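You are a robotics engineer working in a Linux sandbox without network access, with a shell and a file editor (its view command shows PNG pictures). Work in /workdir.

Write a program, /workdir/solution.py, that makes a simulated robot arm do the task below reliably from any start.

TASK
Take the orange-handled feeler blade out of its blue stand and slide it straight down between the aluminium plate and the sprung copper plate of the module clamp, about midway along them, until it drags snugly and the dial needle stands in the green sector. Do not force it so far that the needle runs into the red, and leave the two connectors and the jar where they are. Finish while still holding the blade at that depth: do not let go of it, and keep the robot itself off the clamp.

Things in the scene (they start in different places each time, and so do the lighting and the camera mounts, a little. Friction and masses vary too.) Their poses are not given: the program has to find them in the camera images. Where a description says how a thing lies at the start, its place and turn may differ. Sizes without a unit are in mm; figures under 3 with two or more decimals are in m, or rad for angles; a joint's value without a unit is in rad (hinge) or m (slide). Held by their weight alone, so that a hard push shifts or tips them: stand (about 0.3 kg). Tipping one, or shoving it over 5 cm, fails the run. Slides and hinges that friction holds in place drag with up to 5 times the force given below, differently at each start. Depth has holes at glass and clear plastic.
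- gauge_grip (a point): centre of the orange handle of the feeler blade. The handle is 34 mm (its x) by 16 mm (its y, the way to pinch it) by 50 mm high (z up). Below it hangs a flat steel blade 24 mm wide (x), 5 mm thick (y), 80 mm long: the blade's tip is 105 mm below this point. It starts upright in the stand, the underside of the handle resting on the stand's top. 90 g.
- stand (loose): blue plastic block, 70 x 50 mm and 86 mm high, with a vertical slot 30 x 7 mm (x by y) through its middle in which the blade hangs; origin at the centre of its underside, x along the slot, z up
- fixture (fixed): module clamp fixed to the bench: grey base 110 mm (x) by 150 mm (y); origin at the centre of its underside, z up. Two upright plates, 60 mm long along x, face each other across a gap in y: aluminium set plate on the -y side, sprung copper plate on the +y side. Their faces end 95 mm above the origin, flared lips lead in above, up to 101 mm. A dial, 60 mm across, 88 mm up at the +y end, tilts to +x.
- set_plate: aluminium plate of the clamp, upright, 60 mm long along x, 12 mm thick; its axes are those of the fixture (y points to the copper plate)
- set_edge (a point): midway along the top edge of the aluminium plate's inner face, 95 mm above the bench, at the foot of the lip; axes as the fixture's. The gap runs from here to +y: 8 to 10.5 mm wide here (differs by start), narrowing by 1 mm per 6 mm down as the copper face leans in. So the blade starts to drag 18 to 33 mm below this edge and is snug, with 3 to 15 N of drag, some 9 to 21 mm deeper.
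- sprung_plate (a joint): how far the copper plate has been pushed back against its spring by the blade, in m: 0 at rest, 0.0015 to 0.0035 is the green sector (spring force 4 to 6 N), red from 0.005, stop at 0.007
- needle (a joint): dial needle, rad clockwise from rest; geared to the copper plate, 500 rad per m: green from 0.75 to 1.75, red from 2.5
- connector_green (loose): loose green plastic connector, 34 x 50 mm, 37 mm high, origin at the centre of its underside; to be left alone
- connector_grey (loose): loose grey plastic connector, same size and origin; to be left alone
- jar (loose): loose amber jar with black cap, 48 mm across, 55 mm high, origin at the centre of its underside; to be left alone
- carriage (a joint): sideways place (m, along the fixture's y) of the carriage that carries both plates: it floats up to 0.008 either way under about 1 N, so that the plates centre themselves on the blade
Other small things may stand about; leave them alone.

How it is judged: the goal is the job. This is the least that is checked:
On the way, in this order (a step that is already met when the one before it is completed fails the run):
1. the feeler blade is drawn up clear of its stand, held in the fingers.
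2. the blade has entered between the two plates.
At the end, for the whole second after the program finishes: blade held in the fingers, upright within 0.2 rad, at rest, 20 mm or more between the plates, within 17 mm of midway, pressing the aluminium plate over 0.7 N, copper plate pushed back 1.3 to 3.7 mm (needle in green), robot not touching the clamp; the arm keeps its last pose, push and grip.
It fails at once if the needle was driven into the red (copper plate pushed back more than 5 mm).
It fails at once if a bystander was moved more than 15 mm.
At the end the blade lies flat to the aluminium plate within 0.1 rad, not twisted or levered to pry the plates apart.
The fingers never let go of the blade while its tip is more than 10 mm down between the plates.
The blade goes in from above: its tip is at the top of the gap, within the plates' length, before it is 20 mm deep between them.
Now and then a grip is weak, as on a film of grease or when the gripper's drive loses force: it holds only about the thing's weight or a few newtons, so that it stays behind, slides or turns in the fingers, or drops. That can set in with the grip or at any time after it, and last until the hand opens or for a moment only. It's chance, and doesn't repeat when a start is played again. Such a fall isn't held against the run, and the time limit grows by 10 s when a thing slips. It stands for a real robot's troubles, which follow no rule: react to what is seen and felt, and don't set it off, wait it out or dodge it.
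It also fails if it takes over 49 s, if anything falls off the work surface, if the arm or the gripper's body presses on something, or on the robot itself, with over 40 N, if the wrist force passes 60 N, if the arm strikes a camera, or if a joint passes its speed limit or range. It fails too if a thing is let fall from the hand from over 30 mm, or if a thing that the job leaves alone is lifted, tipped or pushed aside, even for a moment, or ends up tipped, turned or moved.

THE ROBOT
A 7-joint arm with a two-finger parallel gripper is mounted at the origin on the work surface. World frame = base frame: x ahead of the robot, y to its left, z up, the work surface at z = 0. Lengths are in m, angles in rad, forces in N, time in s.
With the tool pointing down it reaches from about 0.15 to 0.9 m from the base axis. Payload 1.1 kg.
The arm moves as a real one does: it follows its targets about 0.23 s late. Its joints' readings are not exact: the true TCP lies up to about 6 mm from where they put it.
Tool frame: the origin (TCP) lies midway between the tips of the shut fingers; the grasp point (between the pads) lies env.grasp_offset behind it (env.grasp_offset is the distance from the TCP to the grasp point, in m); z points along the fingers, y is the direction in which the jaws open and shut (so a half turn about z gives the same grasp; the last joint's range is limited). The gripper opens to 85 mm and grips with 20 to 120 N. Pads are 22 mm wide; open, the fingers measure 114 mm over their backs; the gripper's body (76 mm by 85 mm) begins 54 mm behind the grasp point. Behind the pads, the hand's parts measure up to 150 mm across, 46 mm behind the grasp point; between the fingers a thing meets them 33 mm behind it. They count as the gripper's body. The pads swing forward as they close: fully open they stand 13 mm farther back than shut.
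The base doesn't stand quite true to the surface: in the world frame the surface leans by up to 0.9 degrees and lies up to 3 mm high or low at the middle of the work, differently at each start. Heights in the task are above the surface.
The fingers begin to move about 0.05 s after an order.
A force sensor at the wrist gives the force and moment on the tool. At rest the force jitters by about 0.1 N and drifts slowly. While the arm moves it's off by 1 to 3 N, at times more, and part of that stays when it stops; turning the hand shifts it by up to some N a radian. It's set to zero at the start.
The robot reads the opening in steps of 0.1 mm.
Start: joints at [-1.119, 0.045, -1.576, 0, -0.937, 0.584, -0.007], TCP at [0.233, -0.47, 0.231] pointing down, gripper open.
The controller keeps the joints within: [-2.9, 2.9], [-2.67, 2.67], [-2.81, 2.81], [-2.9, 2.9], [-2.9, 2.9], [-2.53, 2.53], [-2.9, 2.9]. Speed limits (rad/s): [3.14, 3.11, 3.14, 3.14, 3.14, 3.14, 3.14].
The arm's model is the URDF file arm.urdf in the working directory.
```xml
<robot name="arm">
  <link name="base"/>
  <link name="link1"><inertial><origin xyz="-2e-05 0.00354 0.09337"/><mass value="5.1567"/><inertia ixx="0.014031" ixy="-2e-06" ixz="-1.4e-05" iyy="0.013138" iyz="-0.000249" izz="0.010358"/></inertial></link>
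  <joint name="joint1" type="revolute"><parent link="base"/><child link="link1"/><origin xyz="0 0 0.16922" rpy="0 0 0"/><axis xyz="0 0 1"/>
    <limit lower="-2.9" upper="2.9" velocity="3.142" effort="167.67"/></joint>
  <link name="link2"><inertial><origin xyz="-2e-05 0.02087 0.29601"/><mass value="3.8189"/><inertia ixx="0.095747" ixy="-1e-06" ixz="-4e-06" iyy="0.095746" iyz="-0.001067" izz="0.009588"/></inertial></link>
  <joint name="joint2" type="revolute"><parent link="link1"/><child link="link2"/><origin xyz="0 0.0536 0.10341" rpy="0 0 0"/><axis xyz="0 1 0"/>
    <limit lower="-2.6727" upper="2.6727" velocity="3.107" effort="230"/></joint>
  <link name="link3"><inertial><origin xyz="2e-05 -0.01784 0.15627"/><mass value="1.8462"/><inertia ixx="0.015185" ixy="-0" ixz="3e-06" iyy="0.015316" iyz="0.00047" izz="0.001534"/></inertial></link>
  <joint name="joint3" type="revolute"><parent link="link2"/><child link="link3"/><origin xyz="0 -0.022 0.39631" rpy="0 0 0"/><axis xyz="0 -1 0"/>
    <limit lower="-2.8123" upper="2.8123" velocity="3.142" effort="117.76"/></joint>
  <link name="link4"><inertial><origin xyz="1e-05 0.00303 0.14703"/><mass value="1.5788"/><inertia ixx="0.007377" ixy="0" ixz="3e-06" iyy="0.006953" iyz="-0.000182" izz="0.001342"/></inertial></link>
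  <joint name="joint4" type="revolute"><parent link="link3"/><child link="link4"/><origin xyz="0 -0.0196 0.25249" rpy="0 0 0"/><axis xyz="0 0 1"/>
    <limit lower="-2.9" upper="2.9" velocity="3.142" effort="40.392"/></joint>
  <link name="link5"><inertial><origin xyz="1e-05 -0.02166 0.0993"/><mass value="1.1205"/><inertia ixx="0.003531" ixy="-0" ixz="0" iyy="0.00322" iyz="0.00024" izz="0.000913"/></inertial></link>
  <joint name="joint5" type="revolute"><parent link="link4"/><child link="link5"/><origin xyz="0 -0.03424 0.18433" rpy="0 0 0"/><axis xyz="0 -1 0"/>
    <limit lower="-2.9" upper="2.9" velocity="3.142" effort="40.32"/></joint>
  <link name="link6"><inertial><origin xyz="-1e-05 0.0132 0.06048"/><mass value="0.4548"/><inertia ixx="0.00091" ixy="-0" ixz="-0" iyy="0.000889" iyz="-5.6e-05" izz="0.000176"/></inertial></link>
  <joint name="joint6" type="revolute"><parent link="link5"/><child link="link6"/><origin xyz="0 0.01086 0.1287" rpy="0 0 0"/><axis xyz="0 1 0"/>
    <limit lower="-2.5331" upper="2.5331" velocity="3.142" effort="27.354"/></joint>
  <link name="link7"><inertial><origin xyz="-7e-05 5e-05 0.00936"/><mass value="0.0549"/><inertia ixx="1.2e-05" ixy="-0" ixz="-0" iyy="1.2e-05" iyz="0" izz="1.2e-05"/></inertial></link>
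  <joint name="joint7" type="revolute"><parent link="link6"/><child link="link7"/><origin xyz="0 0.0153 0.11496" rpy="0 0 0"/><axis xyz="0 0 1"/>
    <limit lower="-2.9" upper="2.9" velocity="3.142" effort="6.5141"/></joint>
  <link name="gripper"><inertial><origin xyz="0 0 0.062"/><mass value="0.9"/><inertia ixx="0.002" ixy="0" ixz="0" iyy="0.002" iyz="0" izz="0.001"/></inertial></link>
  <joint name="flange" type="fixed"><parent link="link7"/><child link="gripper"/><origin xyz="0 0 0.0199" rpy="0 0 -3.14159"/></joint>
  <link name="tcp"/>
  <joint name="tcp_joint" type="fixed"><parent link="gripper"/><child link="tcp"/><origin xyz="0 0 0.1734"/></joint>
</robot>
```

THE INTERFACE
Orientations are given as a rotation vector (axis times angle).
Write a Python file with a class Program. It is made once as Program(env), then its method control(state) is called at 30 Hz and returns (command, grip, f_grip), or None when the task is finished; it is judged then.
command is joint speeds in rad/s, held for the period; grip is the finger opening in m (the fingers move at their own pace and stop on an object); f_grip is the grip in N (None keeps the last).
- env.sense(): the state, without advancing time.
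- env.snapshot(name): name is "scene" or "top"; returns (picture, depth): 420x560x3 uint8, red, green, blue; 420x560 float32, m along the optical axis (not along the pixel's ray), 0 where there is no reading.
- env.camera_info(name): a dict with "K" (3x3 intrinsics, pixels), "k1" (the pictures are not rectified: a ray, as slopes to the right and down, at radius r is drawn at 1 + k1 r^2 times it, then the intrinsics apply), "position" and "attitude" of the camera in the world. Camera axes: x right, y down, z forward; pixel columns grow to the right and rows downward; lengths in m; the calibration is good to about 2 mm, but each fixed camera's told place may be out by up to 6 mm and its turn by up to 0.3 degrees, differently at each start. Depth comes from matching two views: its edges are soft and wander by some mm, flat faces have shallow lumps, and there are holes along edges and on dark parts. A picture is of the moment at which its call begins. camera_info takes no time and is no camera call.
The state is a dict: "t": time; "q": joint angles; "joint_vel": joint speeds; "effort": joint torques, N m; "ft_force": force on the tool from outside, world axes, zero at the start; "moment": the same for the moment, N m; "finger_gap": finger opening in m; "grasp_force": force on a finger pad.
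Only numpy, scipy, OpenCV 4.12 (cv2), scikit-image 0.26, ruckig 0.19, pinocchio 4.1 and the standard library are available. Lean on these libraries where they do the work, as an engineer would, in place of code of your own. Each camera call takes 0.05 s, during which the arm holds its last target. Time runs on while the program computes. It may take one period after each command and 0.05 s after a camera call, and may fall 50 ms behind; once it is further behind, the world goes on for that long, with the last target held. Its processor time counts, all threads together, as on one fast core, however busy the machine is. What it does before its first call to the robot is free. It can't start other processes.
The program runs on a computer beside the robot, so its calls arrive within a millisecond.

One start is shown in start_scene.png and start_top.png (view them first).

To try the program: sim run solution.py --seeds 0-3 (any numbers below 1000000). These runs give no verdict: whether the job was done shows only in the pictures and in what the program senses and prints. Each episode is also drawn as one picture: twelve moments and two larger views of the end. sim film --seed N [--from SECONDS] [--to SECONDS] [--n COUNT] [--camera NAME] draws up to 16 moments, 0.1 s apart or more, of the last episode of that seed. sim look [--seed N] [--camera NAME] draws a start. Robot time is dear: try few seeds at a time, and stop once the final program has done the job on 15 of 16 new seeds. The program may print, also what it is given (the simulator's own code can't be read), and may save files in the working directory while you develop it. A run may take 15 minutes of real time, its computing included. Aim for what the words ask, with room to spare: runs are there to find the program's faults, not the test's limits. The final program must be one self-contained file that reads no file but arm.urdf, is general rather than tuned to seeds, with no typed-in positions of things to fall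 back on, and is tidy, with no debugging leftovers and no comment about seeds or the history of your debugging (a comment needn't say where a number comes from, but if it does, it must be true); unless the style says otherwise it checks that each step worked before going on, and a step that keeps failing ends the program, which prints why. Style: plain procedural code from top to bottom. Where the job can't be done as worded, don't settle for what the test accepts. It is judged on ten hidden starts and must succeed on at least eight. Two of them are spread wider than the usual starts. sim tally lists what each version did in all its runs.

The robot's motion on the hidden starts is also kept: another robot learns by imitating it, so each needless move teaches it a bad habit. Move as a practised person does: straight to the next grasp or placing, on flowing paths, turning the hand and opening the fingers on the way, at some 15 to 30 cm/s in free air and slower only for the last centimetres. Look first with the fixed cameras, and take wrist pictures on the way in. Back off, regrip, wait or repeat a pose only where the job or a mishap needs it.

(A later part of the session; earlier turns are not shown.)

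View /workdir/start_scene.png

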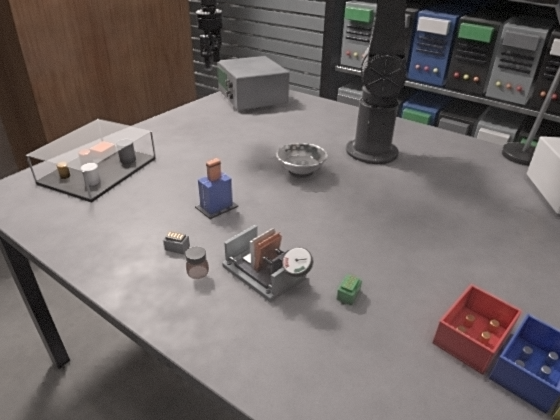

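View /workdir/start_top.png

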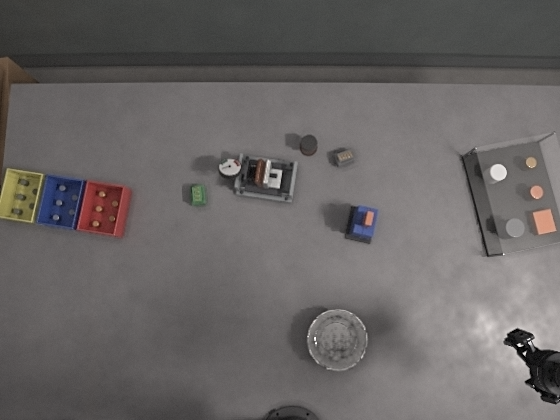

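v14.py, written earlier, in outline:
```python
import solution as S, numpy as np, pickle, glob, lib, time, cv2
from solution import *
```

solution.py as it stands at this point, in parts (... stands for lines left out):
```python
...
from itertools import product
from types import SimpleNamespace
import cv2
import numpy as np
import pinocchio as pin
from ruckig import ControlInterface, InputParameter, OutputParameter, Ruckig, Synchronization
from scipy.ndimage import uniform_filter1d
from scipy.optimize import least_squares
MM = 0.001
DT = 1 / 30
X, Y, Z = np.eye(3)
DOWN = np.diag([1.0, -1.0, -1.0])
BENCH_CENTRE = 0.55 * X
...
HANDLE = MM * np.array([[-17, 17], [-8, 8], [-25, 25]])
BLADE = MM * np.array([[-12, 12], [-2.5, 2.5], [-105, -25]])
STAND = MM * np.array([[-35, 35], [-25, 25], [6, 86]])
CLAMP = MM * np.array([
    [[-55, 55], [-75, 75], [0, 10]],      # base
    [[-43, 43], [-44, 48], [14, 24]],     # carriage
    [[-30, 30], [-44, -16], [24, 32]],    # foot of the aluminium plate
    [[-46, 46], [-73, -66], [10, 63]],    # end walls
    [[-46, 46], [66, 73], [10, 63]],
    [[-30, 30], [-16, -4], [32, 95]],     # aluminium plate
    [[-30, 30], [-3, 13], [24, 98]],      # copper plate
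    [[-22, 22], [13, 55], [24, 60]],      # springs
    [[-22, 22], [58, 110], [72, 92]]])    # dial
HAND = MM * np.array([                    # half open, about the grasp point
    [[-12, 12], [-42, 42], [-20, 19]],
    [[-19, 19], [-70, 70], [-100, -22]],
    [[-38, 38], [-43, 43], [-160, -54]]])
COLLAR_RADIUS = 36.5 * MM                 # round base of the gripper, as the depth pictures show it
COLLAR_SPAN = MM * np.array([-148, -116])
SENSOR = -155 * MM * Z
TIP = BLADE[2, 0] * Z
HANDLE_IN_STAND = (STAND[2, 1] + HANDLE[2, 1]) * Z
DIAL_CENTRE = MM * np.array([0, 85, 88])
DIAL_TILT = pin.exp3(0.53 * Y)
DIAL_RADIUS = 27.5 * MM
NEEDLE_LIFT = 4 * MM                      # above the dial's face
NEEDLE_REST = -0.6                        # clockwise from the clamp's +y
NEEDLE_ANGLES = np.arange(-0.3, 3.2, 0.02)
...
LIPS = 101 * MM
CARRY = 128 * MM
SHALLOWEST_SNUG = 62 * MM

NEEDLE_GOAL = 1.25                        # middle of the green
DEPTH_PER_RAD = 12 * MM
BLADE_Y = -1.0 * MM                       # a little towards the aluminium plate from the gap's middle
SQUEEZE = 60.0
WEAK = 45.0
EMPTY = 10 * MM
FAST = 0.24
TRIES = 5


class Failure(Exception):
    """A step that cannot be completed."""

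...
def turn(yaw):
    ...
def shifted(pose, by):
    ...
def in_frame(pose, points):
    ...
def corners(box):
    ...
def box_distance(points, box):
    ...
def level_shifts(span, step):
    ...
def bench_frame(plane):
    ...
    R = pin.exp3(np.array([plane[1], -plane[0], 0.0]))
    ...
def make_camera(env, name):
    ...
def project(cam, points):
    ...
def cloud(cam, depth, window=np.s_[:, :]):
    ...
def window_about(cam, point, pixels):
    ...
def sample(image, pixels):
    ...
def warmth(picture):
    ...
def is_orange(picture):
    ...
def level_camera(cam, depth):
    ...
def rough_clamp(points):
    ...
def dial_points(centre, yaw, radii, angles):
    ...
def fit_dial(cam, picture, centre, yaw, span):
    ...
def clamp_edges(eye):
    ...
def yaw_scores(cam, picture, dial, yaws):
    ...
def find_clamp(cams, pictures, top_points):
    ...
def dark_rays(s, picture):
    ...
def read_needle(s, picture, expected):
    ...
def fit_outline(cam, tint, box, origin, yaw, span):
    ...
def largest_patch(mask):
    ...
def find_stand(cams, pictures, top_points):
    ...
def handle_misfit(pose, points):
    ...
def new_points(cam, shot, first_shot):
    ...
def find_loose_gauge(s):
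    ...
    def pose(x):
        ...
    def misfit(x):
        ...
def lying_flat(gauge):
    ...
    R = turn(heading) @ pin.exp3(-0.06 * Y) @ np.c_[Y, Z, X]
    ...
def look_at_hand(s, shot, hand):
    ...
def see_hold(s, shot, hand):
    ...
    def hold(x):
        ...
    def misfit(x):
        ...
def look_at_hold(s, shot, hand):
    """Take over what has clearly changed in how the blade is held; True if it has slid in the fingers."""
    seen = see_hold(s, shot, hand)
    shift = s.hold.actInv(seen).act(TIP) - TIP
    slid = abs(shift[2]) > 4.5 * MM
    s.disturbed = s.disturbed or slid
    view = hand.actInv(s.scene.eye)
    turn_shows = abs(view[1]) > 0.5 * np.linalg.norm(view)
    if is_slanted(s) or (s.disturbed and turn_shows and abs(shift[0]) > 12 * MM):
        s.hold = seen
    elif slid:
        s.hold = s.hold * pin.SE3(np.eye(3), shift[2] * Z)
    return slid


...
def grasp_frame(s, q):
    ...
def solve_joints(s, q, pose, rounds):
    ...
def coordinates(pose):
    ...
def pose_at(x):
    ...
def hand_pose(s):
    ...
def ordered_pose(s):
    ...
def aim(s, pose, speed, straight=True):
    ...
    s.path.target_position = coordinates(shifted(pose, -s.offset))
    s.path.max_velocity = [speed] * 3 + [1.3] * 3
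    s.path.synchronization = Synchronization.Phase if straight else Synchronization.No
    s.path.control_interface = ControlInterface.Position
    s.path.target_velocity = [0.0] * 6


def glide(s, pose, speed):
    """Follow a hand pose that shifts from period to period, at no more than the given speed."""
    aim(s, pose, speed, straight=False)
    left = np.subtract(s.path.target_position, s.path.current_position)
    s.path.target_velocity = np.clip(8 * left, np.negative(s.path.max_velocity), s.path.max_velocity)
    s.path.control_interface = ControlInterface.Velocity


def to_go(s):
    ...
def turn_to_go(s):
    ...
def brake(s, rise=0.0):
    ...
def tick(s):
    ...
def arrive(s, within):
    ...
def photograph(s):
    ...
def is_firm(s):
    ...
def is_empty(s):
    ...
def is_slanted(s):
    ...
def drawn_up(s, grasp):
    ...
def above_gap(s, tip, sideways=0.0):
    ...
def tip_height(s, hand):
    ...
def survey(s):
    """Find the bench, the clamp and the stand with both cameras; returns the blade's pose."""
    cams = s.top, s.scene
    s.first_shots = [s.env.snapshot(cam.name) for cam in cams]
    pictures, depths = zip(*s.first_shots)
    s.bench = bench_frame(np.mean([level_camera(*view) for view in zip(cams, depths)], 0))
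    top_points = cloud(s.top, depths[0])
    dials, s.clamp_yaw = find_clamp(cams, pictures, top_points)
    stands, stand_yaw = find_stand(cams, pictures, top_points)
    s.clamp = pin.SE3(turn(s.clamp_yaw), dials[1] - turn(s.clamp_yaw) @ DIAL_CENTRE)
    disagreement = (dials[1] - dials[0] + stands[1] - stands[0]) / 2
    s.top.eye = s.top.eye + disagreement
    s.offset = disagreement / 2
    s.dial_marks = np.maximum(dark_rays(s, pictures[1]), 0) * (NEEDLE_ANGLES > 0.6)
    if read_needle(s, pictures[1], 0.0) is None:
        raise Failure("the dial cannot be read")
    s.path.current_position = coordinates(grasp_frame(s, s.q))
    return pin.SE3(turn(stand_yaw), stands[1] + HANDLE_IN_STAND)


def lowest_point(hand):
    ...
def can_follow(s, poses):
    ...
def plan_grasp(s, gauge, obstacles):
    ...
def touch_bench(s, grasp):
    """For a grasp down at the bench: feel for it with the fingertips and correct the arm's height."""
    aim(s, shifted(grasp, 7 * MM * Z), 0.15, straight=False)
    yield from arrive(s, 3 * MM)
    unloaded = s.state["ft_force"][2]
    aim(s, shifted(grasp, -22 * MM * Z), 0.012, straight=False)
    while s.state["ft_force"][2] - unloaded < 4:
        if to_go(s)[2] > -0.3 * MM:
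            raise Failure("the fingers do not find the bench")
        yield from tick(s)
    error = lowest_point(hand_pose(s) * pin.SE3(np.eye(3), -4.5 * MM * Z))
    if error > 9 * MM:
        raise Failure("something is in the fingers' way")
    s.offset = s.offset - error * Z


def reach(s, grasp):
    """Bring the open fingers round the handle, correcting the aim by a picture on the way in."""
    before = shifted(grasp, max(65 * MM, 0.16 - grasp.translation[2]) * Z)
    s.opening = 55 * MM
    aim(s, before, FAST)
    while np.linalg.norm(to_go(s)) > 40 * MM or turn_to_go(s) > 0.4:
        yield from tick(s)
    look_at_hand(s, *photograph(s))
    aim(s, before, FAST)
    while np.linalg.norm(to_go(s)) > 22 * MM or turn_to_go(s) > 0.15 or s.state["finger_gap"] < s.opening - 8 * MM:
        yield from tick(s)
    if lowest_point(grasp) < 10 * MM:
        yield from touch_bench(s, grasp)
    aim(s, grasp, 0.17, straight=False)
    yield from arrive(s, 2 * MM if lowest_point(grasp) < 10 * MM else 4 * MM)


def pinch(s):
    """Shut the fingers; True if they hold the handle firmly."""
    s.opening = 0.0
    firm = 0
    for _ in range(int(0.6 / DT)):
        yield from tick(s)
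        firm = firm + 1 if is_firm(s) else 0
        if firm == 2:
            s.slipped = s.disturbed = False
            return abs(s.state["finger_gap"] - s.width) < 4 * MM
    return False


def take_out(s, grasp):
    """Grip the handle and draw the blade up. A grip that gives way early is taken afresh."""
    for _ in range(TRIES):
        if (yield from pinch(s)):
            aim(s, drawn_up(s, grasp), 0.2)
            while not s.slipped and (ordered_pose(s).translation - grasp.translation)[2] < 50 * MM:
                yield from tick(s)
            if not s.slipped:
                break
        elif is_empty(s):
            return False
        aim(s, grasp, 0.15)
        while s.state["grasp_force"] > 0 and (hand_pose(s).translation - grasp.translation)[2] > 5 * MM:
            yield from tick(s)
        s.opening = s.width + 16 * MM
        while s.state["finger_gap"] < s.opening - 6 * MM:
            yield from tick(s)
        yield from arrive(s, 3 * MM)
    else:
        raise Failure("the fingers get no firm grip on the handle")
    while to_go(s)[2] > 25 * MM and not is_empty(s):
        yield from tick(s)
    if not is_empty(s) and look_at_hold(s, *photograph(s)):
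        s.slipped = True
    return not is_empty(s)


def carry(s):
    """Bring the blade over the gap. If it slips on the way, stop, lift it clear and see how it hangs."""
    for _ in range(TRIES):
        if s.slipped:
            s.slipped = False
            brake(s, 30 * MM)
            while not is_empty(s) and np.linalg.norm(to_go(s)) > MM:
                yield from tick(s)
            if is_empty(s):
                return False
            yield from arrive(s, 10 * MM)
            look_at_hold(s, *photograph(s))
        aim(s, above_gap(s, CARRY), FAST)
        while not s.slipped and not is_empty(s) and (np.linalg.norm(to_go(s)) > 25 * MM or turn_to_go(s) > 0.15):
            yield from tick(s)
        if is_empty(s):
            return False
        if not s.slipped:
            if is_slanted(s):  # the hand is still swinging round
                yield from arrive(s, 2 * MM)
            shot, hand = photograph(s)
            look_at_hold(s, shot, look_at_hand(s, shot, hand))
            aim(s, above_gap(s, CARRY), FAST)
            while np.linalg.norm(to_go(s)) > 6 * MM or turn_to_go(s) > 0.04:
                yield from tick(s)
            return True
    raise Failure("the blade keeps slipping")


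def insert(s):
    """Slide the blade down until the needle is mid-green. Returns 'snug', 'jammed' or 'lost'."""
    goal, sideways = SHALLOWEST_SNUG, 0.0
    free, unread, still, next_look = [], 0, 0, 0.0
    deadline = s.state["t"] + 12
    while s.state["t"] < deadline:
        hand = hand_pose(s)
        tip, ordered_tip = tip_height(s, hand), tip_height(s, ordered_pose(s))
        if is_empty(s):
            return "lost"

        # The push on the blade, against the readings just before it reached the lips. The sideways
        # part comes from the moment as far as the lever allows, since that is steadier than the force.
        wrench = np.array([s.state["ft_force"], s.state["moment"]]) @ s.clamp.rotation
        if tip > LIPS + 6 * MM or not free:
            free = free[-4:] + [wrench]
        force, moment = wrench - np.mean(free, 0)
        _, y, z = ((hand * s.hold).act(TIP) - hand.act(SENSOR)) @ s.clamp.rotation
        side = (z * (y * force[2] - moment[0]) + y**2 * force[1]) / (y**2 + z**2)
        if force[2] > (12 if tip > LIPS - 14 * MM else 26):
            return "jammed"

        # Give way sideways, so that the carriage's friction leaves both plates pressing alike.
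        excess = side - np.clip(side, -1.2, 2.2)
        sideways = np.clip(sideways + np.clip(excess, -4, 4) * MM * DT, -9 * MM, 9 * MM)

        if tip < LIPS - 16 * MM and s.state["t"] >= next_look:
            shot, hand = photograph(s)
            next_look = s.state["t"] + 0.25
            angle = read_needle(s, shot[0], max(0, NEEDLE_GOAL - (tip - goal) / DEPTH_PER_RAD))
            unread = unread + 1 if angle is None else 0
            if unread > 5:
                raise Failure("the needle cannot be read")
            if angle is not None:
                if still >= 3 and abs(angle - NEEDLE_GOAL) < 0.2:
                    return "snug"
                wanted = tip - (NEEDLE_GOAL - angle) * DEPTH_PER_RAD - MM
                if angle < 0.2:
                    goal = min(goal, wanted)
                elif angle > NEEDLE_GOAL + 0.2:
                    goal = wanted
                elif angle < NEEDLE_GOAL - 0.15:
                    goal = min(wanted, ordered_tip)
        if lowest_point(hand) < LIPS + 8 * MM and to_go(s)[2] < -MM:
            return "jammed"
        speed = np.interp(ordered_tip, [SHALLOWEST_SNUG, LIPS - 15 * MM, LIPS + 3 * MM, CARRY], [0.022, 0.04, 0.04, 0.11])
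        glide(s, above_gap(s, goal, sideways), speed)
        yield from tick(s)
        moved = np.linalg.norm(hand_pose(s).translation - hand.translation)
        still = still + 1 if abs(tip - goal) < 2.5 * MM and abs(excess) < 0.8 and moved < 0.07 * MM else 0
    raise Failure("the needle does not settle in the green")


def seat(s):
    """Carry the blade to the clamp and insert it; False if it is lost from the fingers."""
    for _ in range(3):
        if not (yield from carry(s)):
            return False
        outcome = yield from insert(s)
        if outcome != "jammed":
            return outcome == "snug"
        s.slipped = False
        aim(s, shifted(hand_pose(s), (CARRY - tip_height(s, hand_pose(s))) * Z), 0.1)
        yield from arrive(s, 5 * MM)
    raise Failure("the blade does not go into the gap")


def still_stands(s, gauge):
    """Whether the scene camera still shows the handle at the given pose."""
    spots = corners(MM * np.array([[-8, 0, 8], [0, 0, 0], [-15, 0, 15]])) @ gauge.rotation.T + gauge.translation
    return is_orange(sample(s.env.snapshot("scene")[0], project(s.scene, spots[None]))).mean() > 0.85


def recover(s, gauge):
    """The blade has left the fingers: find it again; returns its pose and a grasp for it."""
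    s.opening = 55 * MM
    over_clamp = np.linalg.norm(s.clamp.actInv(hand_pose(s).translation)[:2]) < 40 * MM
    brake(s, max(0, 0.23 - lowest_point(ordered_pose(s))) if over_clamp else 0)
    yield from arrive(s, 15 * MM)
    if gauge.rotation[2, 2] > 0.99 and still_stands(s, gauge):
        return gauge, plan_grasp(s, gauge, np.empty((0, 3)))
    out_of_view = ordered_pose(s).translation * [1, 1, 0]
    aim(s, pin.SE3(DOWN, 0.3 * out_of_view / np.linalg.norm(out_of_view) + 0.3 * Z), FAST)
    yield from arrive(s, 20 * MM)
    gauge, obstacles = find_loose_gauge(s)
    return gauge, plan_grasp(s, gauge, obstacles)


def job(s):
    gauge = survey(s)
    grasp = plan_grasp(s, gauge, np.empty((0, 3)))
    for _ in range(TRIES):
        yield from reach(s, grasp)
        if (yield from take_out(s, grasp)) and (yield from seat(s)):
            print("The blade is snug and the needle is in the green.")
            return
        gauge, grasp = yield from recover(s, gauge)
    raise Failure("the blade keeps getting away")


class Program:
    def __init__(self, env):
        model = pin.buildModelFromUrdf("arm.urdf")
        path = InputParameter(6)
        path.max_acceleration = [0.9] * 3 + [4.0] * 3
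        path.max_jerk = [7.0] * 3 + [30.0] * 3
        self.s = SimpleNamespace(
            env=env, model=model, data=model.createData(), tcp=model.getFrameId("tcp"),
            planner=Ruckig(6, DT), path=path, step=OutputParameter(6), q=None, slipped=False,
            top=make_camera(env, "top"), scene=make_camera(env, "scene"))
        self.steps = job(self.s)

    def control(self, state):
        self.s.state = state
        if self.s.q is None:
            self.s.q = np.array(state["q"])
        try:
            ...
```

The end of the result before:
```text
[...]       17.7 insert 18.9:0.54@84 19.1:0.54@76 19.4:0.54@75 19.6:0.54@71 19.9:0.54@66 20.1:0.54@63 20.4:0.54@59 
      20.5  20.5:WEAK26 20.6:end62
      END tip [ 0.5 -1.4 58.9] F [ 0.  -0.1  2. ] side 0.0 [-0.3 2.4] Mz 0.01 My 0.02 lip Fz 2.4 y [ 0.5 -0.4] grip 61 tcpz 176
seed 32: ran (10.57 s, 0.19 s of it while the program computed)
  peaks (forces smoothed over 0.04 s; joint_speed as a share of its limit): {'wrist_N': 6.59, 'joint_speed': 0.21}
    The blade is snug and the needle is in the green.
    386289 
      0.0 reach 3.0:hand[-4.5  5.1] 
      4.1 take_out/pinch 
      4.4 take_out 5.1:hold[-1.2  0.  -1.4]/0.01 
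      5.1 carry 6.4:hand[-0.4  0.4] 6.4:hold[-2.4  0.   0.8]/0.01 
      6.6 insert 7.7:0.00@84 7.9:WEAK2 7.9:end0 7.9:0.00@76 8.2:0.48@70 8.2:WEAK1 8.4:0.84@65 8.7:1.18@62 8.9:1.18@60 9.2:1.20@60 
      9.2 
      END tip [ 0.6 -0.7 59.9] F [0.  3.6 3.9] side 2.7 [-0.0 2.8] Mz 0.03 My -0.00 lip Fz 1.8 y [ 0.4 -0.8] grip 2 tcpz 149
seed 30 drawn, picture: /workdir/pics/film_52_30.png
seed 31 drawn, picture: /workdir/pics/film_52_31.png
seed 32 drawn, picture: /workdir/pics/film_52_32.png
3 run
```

```bash
cd /workdir; python3 - <<'E'
exec(open('ed.py').read())
between('def aim(','def glide(','''def aim(s, pose, speed, straight=True, urgent=False):
    """Head for a hand pose from the present motion, in a straight line or else each axis at its own pace."""
    s.path.target_position = coordinates(shifted(pose, -s.offset))
    s.path.target_velocity = [0.0] * 6
    s.path.max_velocity = [speed] * 3 + [1.3] * 3
    s.path.max_acceleration = [2.5 if urgent else 0.9] * 3 + [4.0] * 3
    s.path.max_jerk = [25.0 if urgent else 7.0] * 3 + [30.0] * 3
    s.path.synchronization = Synchronization.Phase if straight else Synchronization.No
    s.path.control_interface = ControlInterface.Position


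''')
between('        path = InputParameter(6)','        self.s = Simple','')
rep("path=path","path=InputParameter(6)")
rep("aim(s, shifted(grasp, 7 * MM * Z), 0.15","aim(s, shifted(grasp, 4 * MM * Z), 0.15")
rep("-22 * MM * Z), 0.012","-20 * MM * Z), 0.007")
rep("unloaded < 4:","unloaded < 3:")
between('def pinch(','def insert(','''def pinch(s):
    """Shut the fingers; True once they squeeze firmly."""
    s.opening = 0.0
    firm = 0
    for _ in range(int(0.6 / DT)):
        yield from tick(s)
        firm = firm + 1 if is_firm(s) else 0
        if firm == 2:
            s.slipped = s.disturbed = False
            return True
    return False


def loosen(s, grasp):
    """Open the fingers a little and bring them back to the grasp."""
    s.opening = s.width + 16 * MM
    for _ in range(int(0.15 / DT)):
        yield from tick(s)
    aim(s, grasp, 0.15)
    yield from arrive(s, 3 * MM)


def take_out(s, grasp):
    """Grip the handle and draw the blade up; False if it is not in the fingers then.
    A grip that gives way while the blade can still go straight back is taken afresh."""
    for _ in range(TRIES):
        firm = yield from pinch(s)
        if abs(s.state["finger_gap"] - s.width) > 4 * MM:
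            return False
        if firm:
            aim(s, drawn_up(s, grasp), 0.2)
            while not s.slipped and (ordered_pose(s).translation - grasp.translation)[2] < 55 * MM:
                yield from tick(s)
            if not s.slipped:
                break
            aim(s, grasp, 0.15, urgent=True)
            while not is_empty(s) and max(-to_go(s)[2], (hand_pose(s).translation - grasp.translation)[2]) > 6 * MM:
                yield from tick(s)
        yield from loosen(s, grasp)
    else:
        raise Failure("the fingers get no firm grip on the handle")
    while to_go(s)[2] > 25 * MM and not is_empty(s):
        yield from tick(s)
    if not is_empty(s) and look_at_hold(s, *photograph(s)):
        s.slipped = True
    return not is_empty(s)


def put_back(s, seat_in_stand):
    """Return the blade to its slot, feeling for the opening; False if it does not get there."""
    def hand_for(height, sideways):
        return seat_in_stand * pin.SE3(np.eye(3), np.array([0, sideways, height])) * s.hold.inverse()

    clear = np.ptp(BLADE[2])
    for height, speed in ((clear + 35 * MM, FAST), (clear + 7 * MM, 0.1)):
        aim(s, hand_for(height, 0), speed)
        yield from arrive(s, 3 * MM)
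    for sideways in MM * np.array([0, 1.3, -1.3, 2.6, -2.6]):
        aim(s, hand_for(clear + 7 * MM, sideways), 0.05, urgent=True)
        yield from arrive(s, 1.5 * MM)
        aim(s, hand_for(clear - 25 * MM, sideways), 0.02, straight=False)
        pushes = [s.state["ft_force"][2]]
        while to_go(s)[2] < -0.3 * MM and np.mean(pushes[-2:]) - np.mean(pushes[:6]) < 1.5:
            yield from tick(s)
            pushes.append(s.state["ft_force"][2])
        if is_empty(s):
            return False
        if to_go(s)[2] > -0.3 * MM:
            seated = hand_for(2 * MM, sideways)
            aim(s, shifted(seated, max(0, STAND[2, 1] + 7 * MM - lowest_point(seated)) * Z), 0.12)
            yield from arrive(s, 4 * MM)
            return True
    raise Failure("the grip stays weak and the blade does not go back into its slot")


def carry(s):
    """Bring the blade over the gap; returns 'over', 'weak' or 'lost'.
    If it slips on the way, stop, lift it clear and see how it hangs."""
    for _ in range(TRIES):
        if s.slipped:
            s.slipped = False
            brake(s, 25 * MM)
            while not is_empty(s) and np.linalg.norm(to_go(s)) > MM:
                yield from tick(s)
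            if is_empty(s):
                return "lost"
            look_at_hold(s, *photograph(s))
            if s.from_stand and not is_firm(s):
                return "weak"
        aim(s, above_gap(s, CARRY), FAST)
        while not s.slipped and not is_empty(s) and (np.linalg.norm(to_go(s)) > 25 * MM or turn_to_go(s) > 0.15):
            yield from tick(s)
        if is_empty(s):
            return "lost"
        if not s.slipped:
            if is_slanted(s):  # the hand is still swinging round
                yield from arrive(s, 2 * MM)
            shot, hand = photograph(s)
            look_at_hold(s, shot, look_at_hand(s, shot, hand))
            aim(s, above_gap(s, CARRY), FAST)
            while np.linalg.norm(to_go(s)) > 6 * MM or turn_to_go(s) > 0.04:
                yield from tick(s)
            return "over"
    raise Failure("the blade keeps slipping")


''')
rep("Returns 'snug', 'jammed' or 'lost'.","Returns 'snug', 'stuck' or 'lost'.")
s=s.replace('"jammed"','"stuck"')
rep("    deadline = s.state","    best_angle, best_tip = 0.1, SHALLOWEST_SNUG - 4 * MM\n    deadline = s.state")
rep("if tip < LIPS - 16 * MM and s.state","if tip < LIPS - (4 if s.disturbed or is_slanted(s) else 16) * MM and s.state")
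rep('''                if still >= 3 and abs(angle - NEEDLE_GOAL) < 0.2:
                    return "snug"
''','''                if angle > best_angle + 0.1:
                    best_angle, best_tip = angle, tip
                sliding = not is_firm(s) and tip < best_tip - 6 * MM
                if sliding and angle < NEEDLE_GOAL - 0.3:
                    return "stuck"
                if still >= 3 and abs(angle - NEEDLE_GOAL) < (0.2 if is_firm(s) else 0.35):
                    return "snug"
''')
rep('''                if angle < 0.2:
''','''                if sliding:
                    goal = max(goal, ordered_tip)
                elif angle < 0.2:
''')
between('def seat(','def still_stands','''def seat(s):
    """Carry the blade to the clamp and insert it; returns 'snug', 'weak' or 'lost'."""
    for _ in range(3):
        outcome = yield from carry(s)
        if outcome == "over":
            outcome = yield from insert(s)
        if outcome != "stuck":
            return outcome
        aim(s, shifted(hand_pose(s), (CARRY - tip_height(s, hand_pose(s))) * Z), 0.1, urgent=True)
        yield from arrive(s, 5 * MM)
        s.slipped = not is_firm(s)
    raise Failure("the blade does not go into the gap")


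''')
between('def job(','class Program','''def job(s):
    gauge = in_stand = survey(s)
    grasp = plan_grasp(s, gauge, np.empty((0, 3)))
    yield from reach(s, grasp)
    for _ in range(TRIES):
        s.from_stand = gauge is in_stand
        hold, offset = s.hold, s.offset
        outcome = "lost"
        if (yield from take_out(s, grasp)):
            outcome = yield from seat(s)
        if outcome == "snug":
            print("The blade is snug and the needle is in the green.")
            return
        s.offset = offset
        if outcome == "weak" and (yield from put_back(s, in_stand)):
            s.hold = hold
            yield from loosen(s, grasp)
        else:
            gauge, grasp = yield from recover(s, gauge)
            yield from reach(s, grasp)
    raise Failure("the blade keeps getting away")


''')
save()
E
cat > inj_weak.py <<'E'

_c0=Program.control
def _control(self,st):
    s=self.s
    if self.ph=='carry' and not hasattr(self,'t0'): self.t0=st['t']+DELAY
    if st['t']>getattr(self,'t0',99) and not getattr(self,'done',0):
        if s.opening>0: self.done=1
        else: st=dict(st,grasp_force=min(st['grasp_force'],20.)); s.env.sense=lambda:dict(ENV.sense(),grasp_force=20.)
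    if getattr(self,'done',0): s.env.sense=ENV.sense
    return _c0(self,st)
_i0=Program.__init__
def _init(self,env):
    global ENV; ENV=env; _i0(self,env)
Program.control=_control;Program.__init__=_init
DELAY=.5
E
cat solution.py wrap.py inj_weak.py > dev.py; sim run dev.py --seeds 33-38 | grep -v -e printed -e drawn
```

```text
seed 33: ran (18.58 s, 0.12 s of it while the program computed)
  peaks (forces smoothed over 0.04 s; joint_speed as a share of its limit): {'wrist_N': 7.38, 'joint_speed': 0.2}
    The blade is snug and the needle is in the green.
    413811 
      0.0 reach 3.1:hand[-1.3 -1.6] 
      4.2 take_out/pinch 
      4.6 take_out 5.2:hold[ 5.4  0.  -1.6]/0.04 
      5.2 carry 5.8:WEAK20 6.2:hold[-3.2  0.  -2.1]/0.02 
      6.2 put_back 
      11.1 loosen 11.1:end20 
      11.5 take_out/pinch 
      11.7 take_out 12.4:hold[ 5.   0.  -1.7]/0.04 
      12.4 carry 14.2:hand[-2.4  2.8] 14.2:hold[-0.   0.  -3.1]/0.02 
      14.4 insert 15.4:-0.06@85 15.7:-0.06@77 15.9:0.34@71 16.2:0.68@66 16.4:0.98@61 16.7:1.14@59 16.9:1.18@58 17.2:1.38@58 
      17.2 
      END tip [ 0.6 -1.9 57.7] F [-0.7 -1.1  2.3] side -1.4 [-2.6 0.0] Mz 0.05 My 0.03 lip Fz 0.6 y [ 0.  -0.2] grip 60 tcpz 147
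seed 34: ran (17.84 s, 0.16 s of it while the program computed)
  peaks (forces smoothed over 0.04 s; joint_speed as a share of its limit): {'wrist_N': 6.8, 'joint_speed': 0.17}
    The blade is snug and the needle is in the green.
    384138 
      0.0 reach 1.7:hand[-0.2 -0.7] 
      2.7 take_out/pinch 
      3.1 take_out 3.7:hold[-6.   0.   2.9]/0.04 
      3.7 carry 4.4:WEAK20 4.8:hold[-8.7  0.   0.2]/0.03 
      4.8 put_back 
      9.6 loosen 9.6:end20 
      10.0 take_out/pinch 
      10.2 take_out 10.9:hold[-4.6  0.   3.6]/0.02 
      10.9 carry 13.2:hand[-1.  -5.3] 13.2:hold[-9.1  0.  -1.4]/0.05 
      13.4 insert 14.4:0.00@85 14.7:0.00@77 14.9:0.00@71 15.2:0.18@66 15.4:0.54@61 15.7:0.86@56 15.9:1.12@53 16.2:1.22@52 16.4:1.24@52 
      16.4 
      END tip [ 0.6 -0.8 51.5] F [-0.5 -1.2  2.5] side -1.0 [-1.1 0.9] Mz -0.09 My 0.00 lip Fz 0.9 y [ 0.9 -1.7] grip 59 tcpz 141
seed 35: ran (18.02 s, 0.21 s of it while the program computed)
  peaks (forces smoothed over 0.04 s; joint_speed as a share of its limit): {'wrist_N': 6.92, 'joint_speed': 0.2}
    The blade is snug and the needle is in the green.
    398601 
      0.0 reach 2.5:hand[-1.1 -0.1] 
      3.5 take_out/pinch 
      3.9 take_out 4.5:hold[ 0.1  0.  -0.1]/0.00 
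      4.5 carry 5.1:WEAK20 5.5:hold[-14.7   0.    0.2]/0.13 
      5.5 put_back 
      10.4 loosen 10.4:end20 
      10.8 take_out/pinch 10.9:WEAK5 11.0:end61 
      11.0 take_out 11.7:hold[ 0.8  0.  -0.8]/0.02 
      11.7 carry 13.3:hand[-1.3  2.6] 13.3:hold[-14.1   0.   -0.8]/0.12 
      13.5 insert 14.6:0.16@85 14.8:0.12@77 15.1:0.12@71 15.3:0.12@65 15.6:0.28@61 15.8:0.58@57 16.1:1.04@52 16.3:1.32@49 16.6:1.32@49 
      16.6 
      END tip [ 0.3 -1.8 48.8] F [-0.3  1.2  3.7] side 0.3 [-0.0 1.6] Mz -0.07 My 0.01 lip Fz 4.5 y [ 1.  -0.7] grip 60 tcpz 138
seed 36: ran (17.55 s, 0.22 s of it while the program computed)
  peaks (forces smoothed over 0.04 s; joint_speed as a share of its limit): {'wrist_N': 9.13, 'joint_speed': 0.28}
    The blade is snug and the needle is in the green.
    409949 
      0.0 reach 1.7:hand[-4.5  0.1] 
      2.7 take_out/pinch 
      3.1 take_out 3.8:hold[0.9 0.  0.2]/0.03 
      3.8 carry 4.4:WEAK20 4.8:hold[-23.    0.    1.1]/0.18 
      4.8 put_back 
      9.7 loosen 9.7:end20 
      10.1 take_out/pinch 
      10.3 take_out 11.0:hold[0.7 0.  0.1]/0.02 
      11.0 carry 12.6:hand[ 0.8 -2.4] 12.6:hold[-10.5   0.    1.6]/0.08 
      12.8 insert 13.8:-0.02@85 14.1:0.00@77 14.3:0.10@71 14.6:0.16@66 14.8:0.48@61 15.1:0.74@56 15.3:1.00@53 15.6:1.14@50 15.8:1.24@49 16.1:1.24@49 
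      16.1 
      END tip [ 0.6 -0.9 49.3] F [-0.3 -0.5  3.3] side -1.0 [-1.6 0.0] Mz -0.06 My -0.03 lip Fz 0.4 y [ 0.6 -1.8] grip 59 tcpz 139
seed 37: ran (18.02 s, 0.17 s of it while the program computed)
  peaks (forces smoothed over 0.04 s; joint_speed as a share of its limit): {'wrist_N': 8.47, 'joint_speed': 0.21}
    The blade is snug and the needle is in the green.
    380833 
      0.0 reach 2.8:hand[-0.9  2.6] 
      3.9 take_out/pinch 
      4.2 take_out 4.9:hold[-3.  0. -0.]/0.01 
      4.9 carry 5.5:WEAK20 5.9:hold[-3.3  0.   0.2]/0.01 
      5.9 put_back 
      10.7 loosen 10.7:end20 
      11.1 take_out/pinch 
      11.3 take_out 12.0:hold[-4.1  0.  -0. ]/0.02 
      12.0 carry 13.9:hand[-0.8  0.9] 13.9:hold[-3.7  0.  -0.4]/0.01 
      14.1 insert 15.1:-0.02@85 15.4:-0.04@77 15.6:0.10@71 15.9:0.56@66 16.1:1.00@61 16.4:1.26@58 16.6:1.28@58 
      16.6 
      END tip [ 0.5 -1.6 57.7] F [0.7 1.3 2.8] side 1.1 [-0.0 2.7] Mz -0.01 My 0.03 lip Fz 2.2 y [ 0.9 -0.5] grip 59 tcpz 147
seed 38: ran (16.87 s, 0.13 s of it while the program computed)
  peaks (forces smoothed over 0.04 s; joint_speed as a share of its limit): {'wrist_N': 8.29, 'joint_speed': 0.21}
    The blade is snug and the needle is in the green.
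    366957 
      0.0 reach 1.7:hand[-3.   0.6] 
      2.8 take_out/pinch 
      3.1 take_out 3.8:hold[-4.6  0.  -1.8]/0.02 
      3.8 carry 4.4:WEAK20 4.8:hold[-4.1  0.  -0.1]/0.03 
      4.8 put_back 
      9.6 loosen 9.6:end20 
      9.9 take_out/pinch 
      10.2 take_out 10.8:hold[ 1.1  0.  -2.7]/0.03 
      10.8 carry 11.9:hand[ 2.  -4.4] 11.9:hold[-4.4  0.  -2.1]/0.00 
      12.2 insert 13.2:0.04@85 13.5:0.04@77 13.7:0.14@71 14.0:0.48@65 14.2:0.64@61 14.5:0.76@57 14.7:0.98@54 15.0:1.16@51 15.2:1.22@51 15.5:1.24@50 
      15.5 
      END tip [ 0.7 -2.4 50.3] F [0.1 0.6 3.5] side 0.5 [-4.5 0.6] Mz -0.07 My -0.04 lip Fz 0.7 y [ 0.2 -1.5] grip 59 tcpz 140
6 run
```

```bash
cd /workdir; cat > v21.py <<'E'
from v14 import *
out=[]
for f in sorted(glob.glob('data/run_*')):
    d=pickle.load(open(f,'rb'));sh=d['shots'];s,g=mk(d['info'],{n:r for n,t,r in sh[:2]},d['log'][0]['q'])
    for n,t,shot in sh[2:-1]:
        P=[l for l in d['log'] if l['t']<t-1e-6][-1];l=[l for l in d['log'] if l['t']>=t-1e-6][0]
        if P['ph'] not in('carry','take_out') or not .014<l['finger_gap']<.017 or abs(P['hold'][2,3]-.003)>1e-4: continue
        s.state=l;s.hold=pin.SE3(P['hold']);hand=pin.SE3(l['T']);r=s.hold.actInv(see_hold(s,shot,hand));v=hand.actInv(s.scene.eye)
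        out.append([abs(v[1])/np.linalg.norm(v)*100,*(r.act(TIP)-TIP)[::2]*1000,pin.log3(r.rotation)[1]*100])
out=np.array(sorted(out))
for a in range(0,100,10):
    o=out[(out[:,0]>=a)&(out[:,0]<a+10)]
    if len(o): print(a,len(o),'mean',o[:,1:].mean(0),'max',abs(o[:,1:]).max(0))
E
python3 v21.py
```

```text
10 5 mean [ 0.7 -0.4 -2. ] max [1.  1.1 2.8]
20 4 mean [-12.6   6.6  10.8] max [23.  28.3 18.2]
30 9 mean [-6.2  0.1  5.4] max [16.4  1.9 18.6]
40 6 mean [-3.6  0.1  1.5] max [6.5 2.1 3.5]
50 9 mean [-3.3 -0.   1.1] max [6.6 2.1 3.2]
60 14 mean [-2.6  2.4  0.3] max [ 8.5 38.   6. ]
70 9 mean [-4.7  0.2  2.1] max [10.2  3.6  7.2]
80 2 mean [ 1.7 -1.4 -4.7] max [1.9 2.3 5.3]
```

```bash
cd /workdir; python3 - <<'E'
exec(open('ed.py').read())
s=s.replace("s.opening = 55 * MM","s.opening = s.width + CLEARANCE")
rep("EMPTY = 10 * MM","EMPTY = 10 * MM\nCLEARANCE = 26 * MM")
rep("-4.5 * MM * Z))","-PAD_SWING * Z))")
rep("SENSOR = ","PAD_SWING = 5 * MM                        # how far back the half-open pads stand\nSENSOR = ")
between("    s.dial_marks = np.maximum(dark_rays(s, pictures[1])","    s.path.current_position = coord","")
rep("            look_at_hold(s, shot, look_at_hand(s, shot, hand))\n","            look_at_hold(s, shot, look_at_hand(s, shot, hand))\n            s.dial_marks = np.maximum(dark_rays(s, shot[0]), 0) * (NEEDLE_ANGLES > 0.6)\n")
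rep("> 4.5 * MM","> 6 * MM")
save()
E
sed -i 's/^DELAY=.55/DELAY=[.2,.45,.7,.9][_tm.time_ns()\/\/1000%4];EV.append("delay %s"%DELAY)/' inj_drop.py
cat solution.py wrap.py inj_drop.py > dev.py; sim run dev.py --seeds 40-45 | grep -v -e printed
```

```text
seed 40: ran (14.97 s, 0.2 s of it while the program computed)
  peaks (forces smoothed over 0.04 s; joint_speed as a share of its limit): {'wrist_N': 6.07, 'joint_speed': 0.2}
    The blade is snug and the needle is in the green.
    399475 delay 0.2 
      0.0 reach 2.9:hand[-2.1  0.9] 
      4.0 take_out/pinch 4.2:WEAK1 4.2:end60 
      4.3 take_out 4.9:hold[-3.7  0.  -0.6]/0.02 
      4.9 carry 
      5.6 recover 
      6.0 reach 6.6:hand[-0.1 -1.5] 
      7.6 take_out/pinch 7.8:WEAK3 7.8:end60 
      7.9 take_out 8.5:hold[-7.1  0.  -0.4]/0.04 
      8.5 carry 10.2:hand[-3.2  3.3] 10.2:hold[-2.1  0.  -3.8]/0.00 
      10.4 insert 11.5:0.12@84 11.8:0.12@76 12.0:0.12@70 12.3:0.34@65 12.5:0.58@60 12.8:0.90@56 13.0:1.16@53 13.3:1.20@52 13.5:1.20@51 
      13.5 
      END tip [ 0.7 -1.6 51.4] F [-0.8  0.   2.6] side -0.4 [-1.9 0.0] Mz 0.07 My 0.01 lip Fz 0.3 y [ 0.4 -0.2] grip 60 tcpz 141
seed 41: ran (20.75 s, 0.32 s of it while the program computed)
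  peaks (forces smoothed over 0.04 s; joint_speed as a share of its limit): {'wrist_N': 8.65, 'joint_speed': 0.45}
    The blade is snug and the needle is in the green.
    364308 delay 0.45 
      0.1 reach 1.9:hand[-4.   1.2] 
      2.9 take_out/pinch 
      3.2 take_out 3.8:hold[ 1.3  0.  -0.1]/0.04 
      3.8 carry 
      4.8 recover found [543.7   6.4   9.5] z[-0.9 99.8  6. ] y[ 0.1 -6.  99.8] 
      6.6 reach 8.1:hand[-0.5 -1.5] 
      8.2 reach/touch_bench 
      12.3 reach 
      13.1 take_out/pinch 
      13.4 take_out 14.6:hold[ 0.  -4.7  2.8]/0.06 
      14.6 carry 16.5:hand[-2.2 10.7] 16.5:hold[ 0.  10.7  0.5]/0.02 
      16.5 insert 17.4:-0.04@97 17.6:-0.08@87 17.9:-0.08@79 18.1:-0.08@72 18.4:0.22@67 18.6:0.64@62 18.9:1.00@58 19.1:1.26@55 19.4:1.32@54 
      19.4 
      END tip [ 0.4 -1.3 54.4] F [-0.  -0.6  3.4] side 1.9 [-0.0 1.9] Mz 0.11 My 0.02 lip Fz 1.0 y [0.1 0.2] grip 61 tcpz 153
seed 42: stopped at 4.03 s: the force at the wrist passed 60 N (4.03 s, 0.13 s of it while the program computed)
  peaks (forces smoothed over 0.04 s; joint_speed as a share of its limit): {'wrist_N': 65.24, 'joint_speed': 0.21}
seed 43: ran (23.72 s, 0.23 s of it while the program computed)
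  peaks (forces smoothed over 0.04 s; joint_speed as a share of its limit): {'wrist_N': 31.62, 'joint_speed': 0.62}
    Stopping: the blade does not go into the gap.
    397785 delay 0.45 
      0.0 reach 1.5:hand[-3.  -0.1] 
      2.6 take_out/pinch 2.8:WEAK5 2.8:end60 
      2.9 take_out 3.1:WEAK18 3.3:end0 3.4:WEAK1 
      3.7 take_out/loosen 3.7:end2 
      3.8 take_out/pinch 
      4.1 take_out 4.7:hold[0.9 0.  0.8]/0.03 
      4.7 carry 
      5.6 recover found [486.6 -68.1   9.5] z[-22.   97.4   6. ] y[ 1.3 -5.8 99.8] 
      7.3 reach 8.6:hand[-0.5 -0.7] 
      8.7 reach/touch_bench 
      13.1 reach 
      13.8 take_out/pinch 14.0:WEAK1 14.0:end61 
      14.1 take_out 15.3:hold[ 0.  -7.3  2.1]/0.10 
      15.3 carry 17.1:hand[ 2.  -0.1] 17.1:hold[ 0.  -0.2 -4.6]/0.00 
      17.1 insert 
      17.9  
      18.7 carry 18.8:hand[-1.9  1.5] 18.8:hold[ 0.  -0.4  1. ]/0.01 
      18.8 insert 19.6:0.14@96 
      19.7  
      20.5 carry 20.6:hand[-0.6 -0. ] 20.6:hold[ 0.  -0.2 -1.8]/0.01 
      20.6 insert 21.5:0.18@96 
      21.6 
      END tip [ 0.6 -1.4 95.6] F [-0.   0.2  0.2] side 0.0 [-0.1 0.3] Mz 0.02 My 0.01 lip Fz 1.3 y [ 0.2 -1.1] grip 61 tcpz 225
seed 44: ran (7.97 s, 0.24 s of it while the program computed)
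  peaks (forces smoothed over 0.04 s; joint_speed as a share of its limit): {'wrist_N': 4.34, 'joint_speed': 0.2}
    Stopping: the handle lies where the fingers cannot get at it.
    388297 delay 0.2 
      0.0 reach 1.7:hand[ 0.5 -0.6] 
      2.7 take_out/pinch 3.0:WEAK6 3.0:end59 
      3.0 take_out 3.7:hold[ 0.8  0.  -2.2]/0.02 
      3.7 carry 
      4.3 recover found [ 712.3 -137.7    9.5] z[94.9 30.8  6. ] y[-5.7 -1.9 99.8] 
      6.4 
seed 45: ran (22.65 s, 0.27 s of it while the program computed)
  peaks (forces smoothed over 0.04 s; joint_speed as a share of its limit): {'wrist_N': 11.38, 'joint_speed': 0.47}
    The blade is snug and the needle is in the green.
    384464 delay 0.9 
      0.0 reach 1.9:hand[-0.6 -4.6] 
      2.9 take_out/pinch 
      3.2 take_out 3.9:hold[-4.9  0.  -0.5]/0.01 
      3.9 carry 
      5.2 recover found [558.3  30.5   9.5] z[-9.4 99.4  6. ] y[ 0.6 -6.  99.8] 
      7.3 reach 8.7:hand[-0.8 -2.9] 
      8.8 reach/touch_bench 
      13.7 reach 
      14.5 take_out/pinch 
      14.8 take_out 16.0:hold[ 0.  -5.1  0.9]/0.06 
      16.0 carry 17.9:hand[-0.8 12.3] 17.9:hold[ 0.  15.1 -0.7]/0.07 
      18.1 insert 18.9:-0.04@97 19.2:-0.04@87 19.4:-0.04@79 19.7:-0.04@72 19.9:0.14@67 20.2:0.46@62 20.4:0.78@58 20.7:1.12@53 20.9:1.30@51 21.2:1.38@51 
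      21.2 
      END tip [-0.3 -1.7 51.1] F [-0.8 -0.7  2.5] side 0.6 [-0.9 0.6] Mz 0.27 My 0.13 lip Fz 0.7 y [-0.  -0.1] grip 62 tcpz 153
seed 40 drawn, picture: /workdir/pics/film_64_40.png
seed 41 drawn, picture: /workdir/pics/film_64_41.png
seed 42 drawn, picture: /workdir/pics/film_64_42.png
seed 43 drawn, picture: /workdir/pics/film_64_43.png
seed 44 drawn, picture: /workdir/pics/film_64_44.png
seed 45 drawn, picture: /workdir/pics/film_64_45.png
6 run
```

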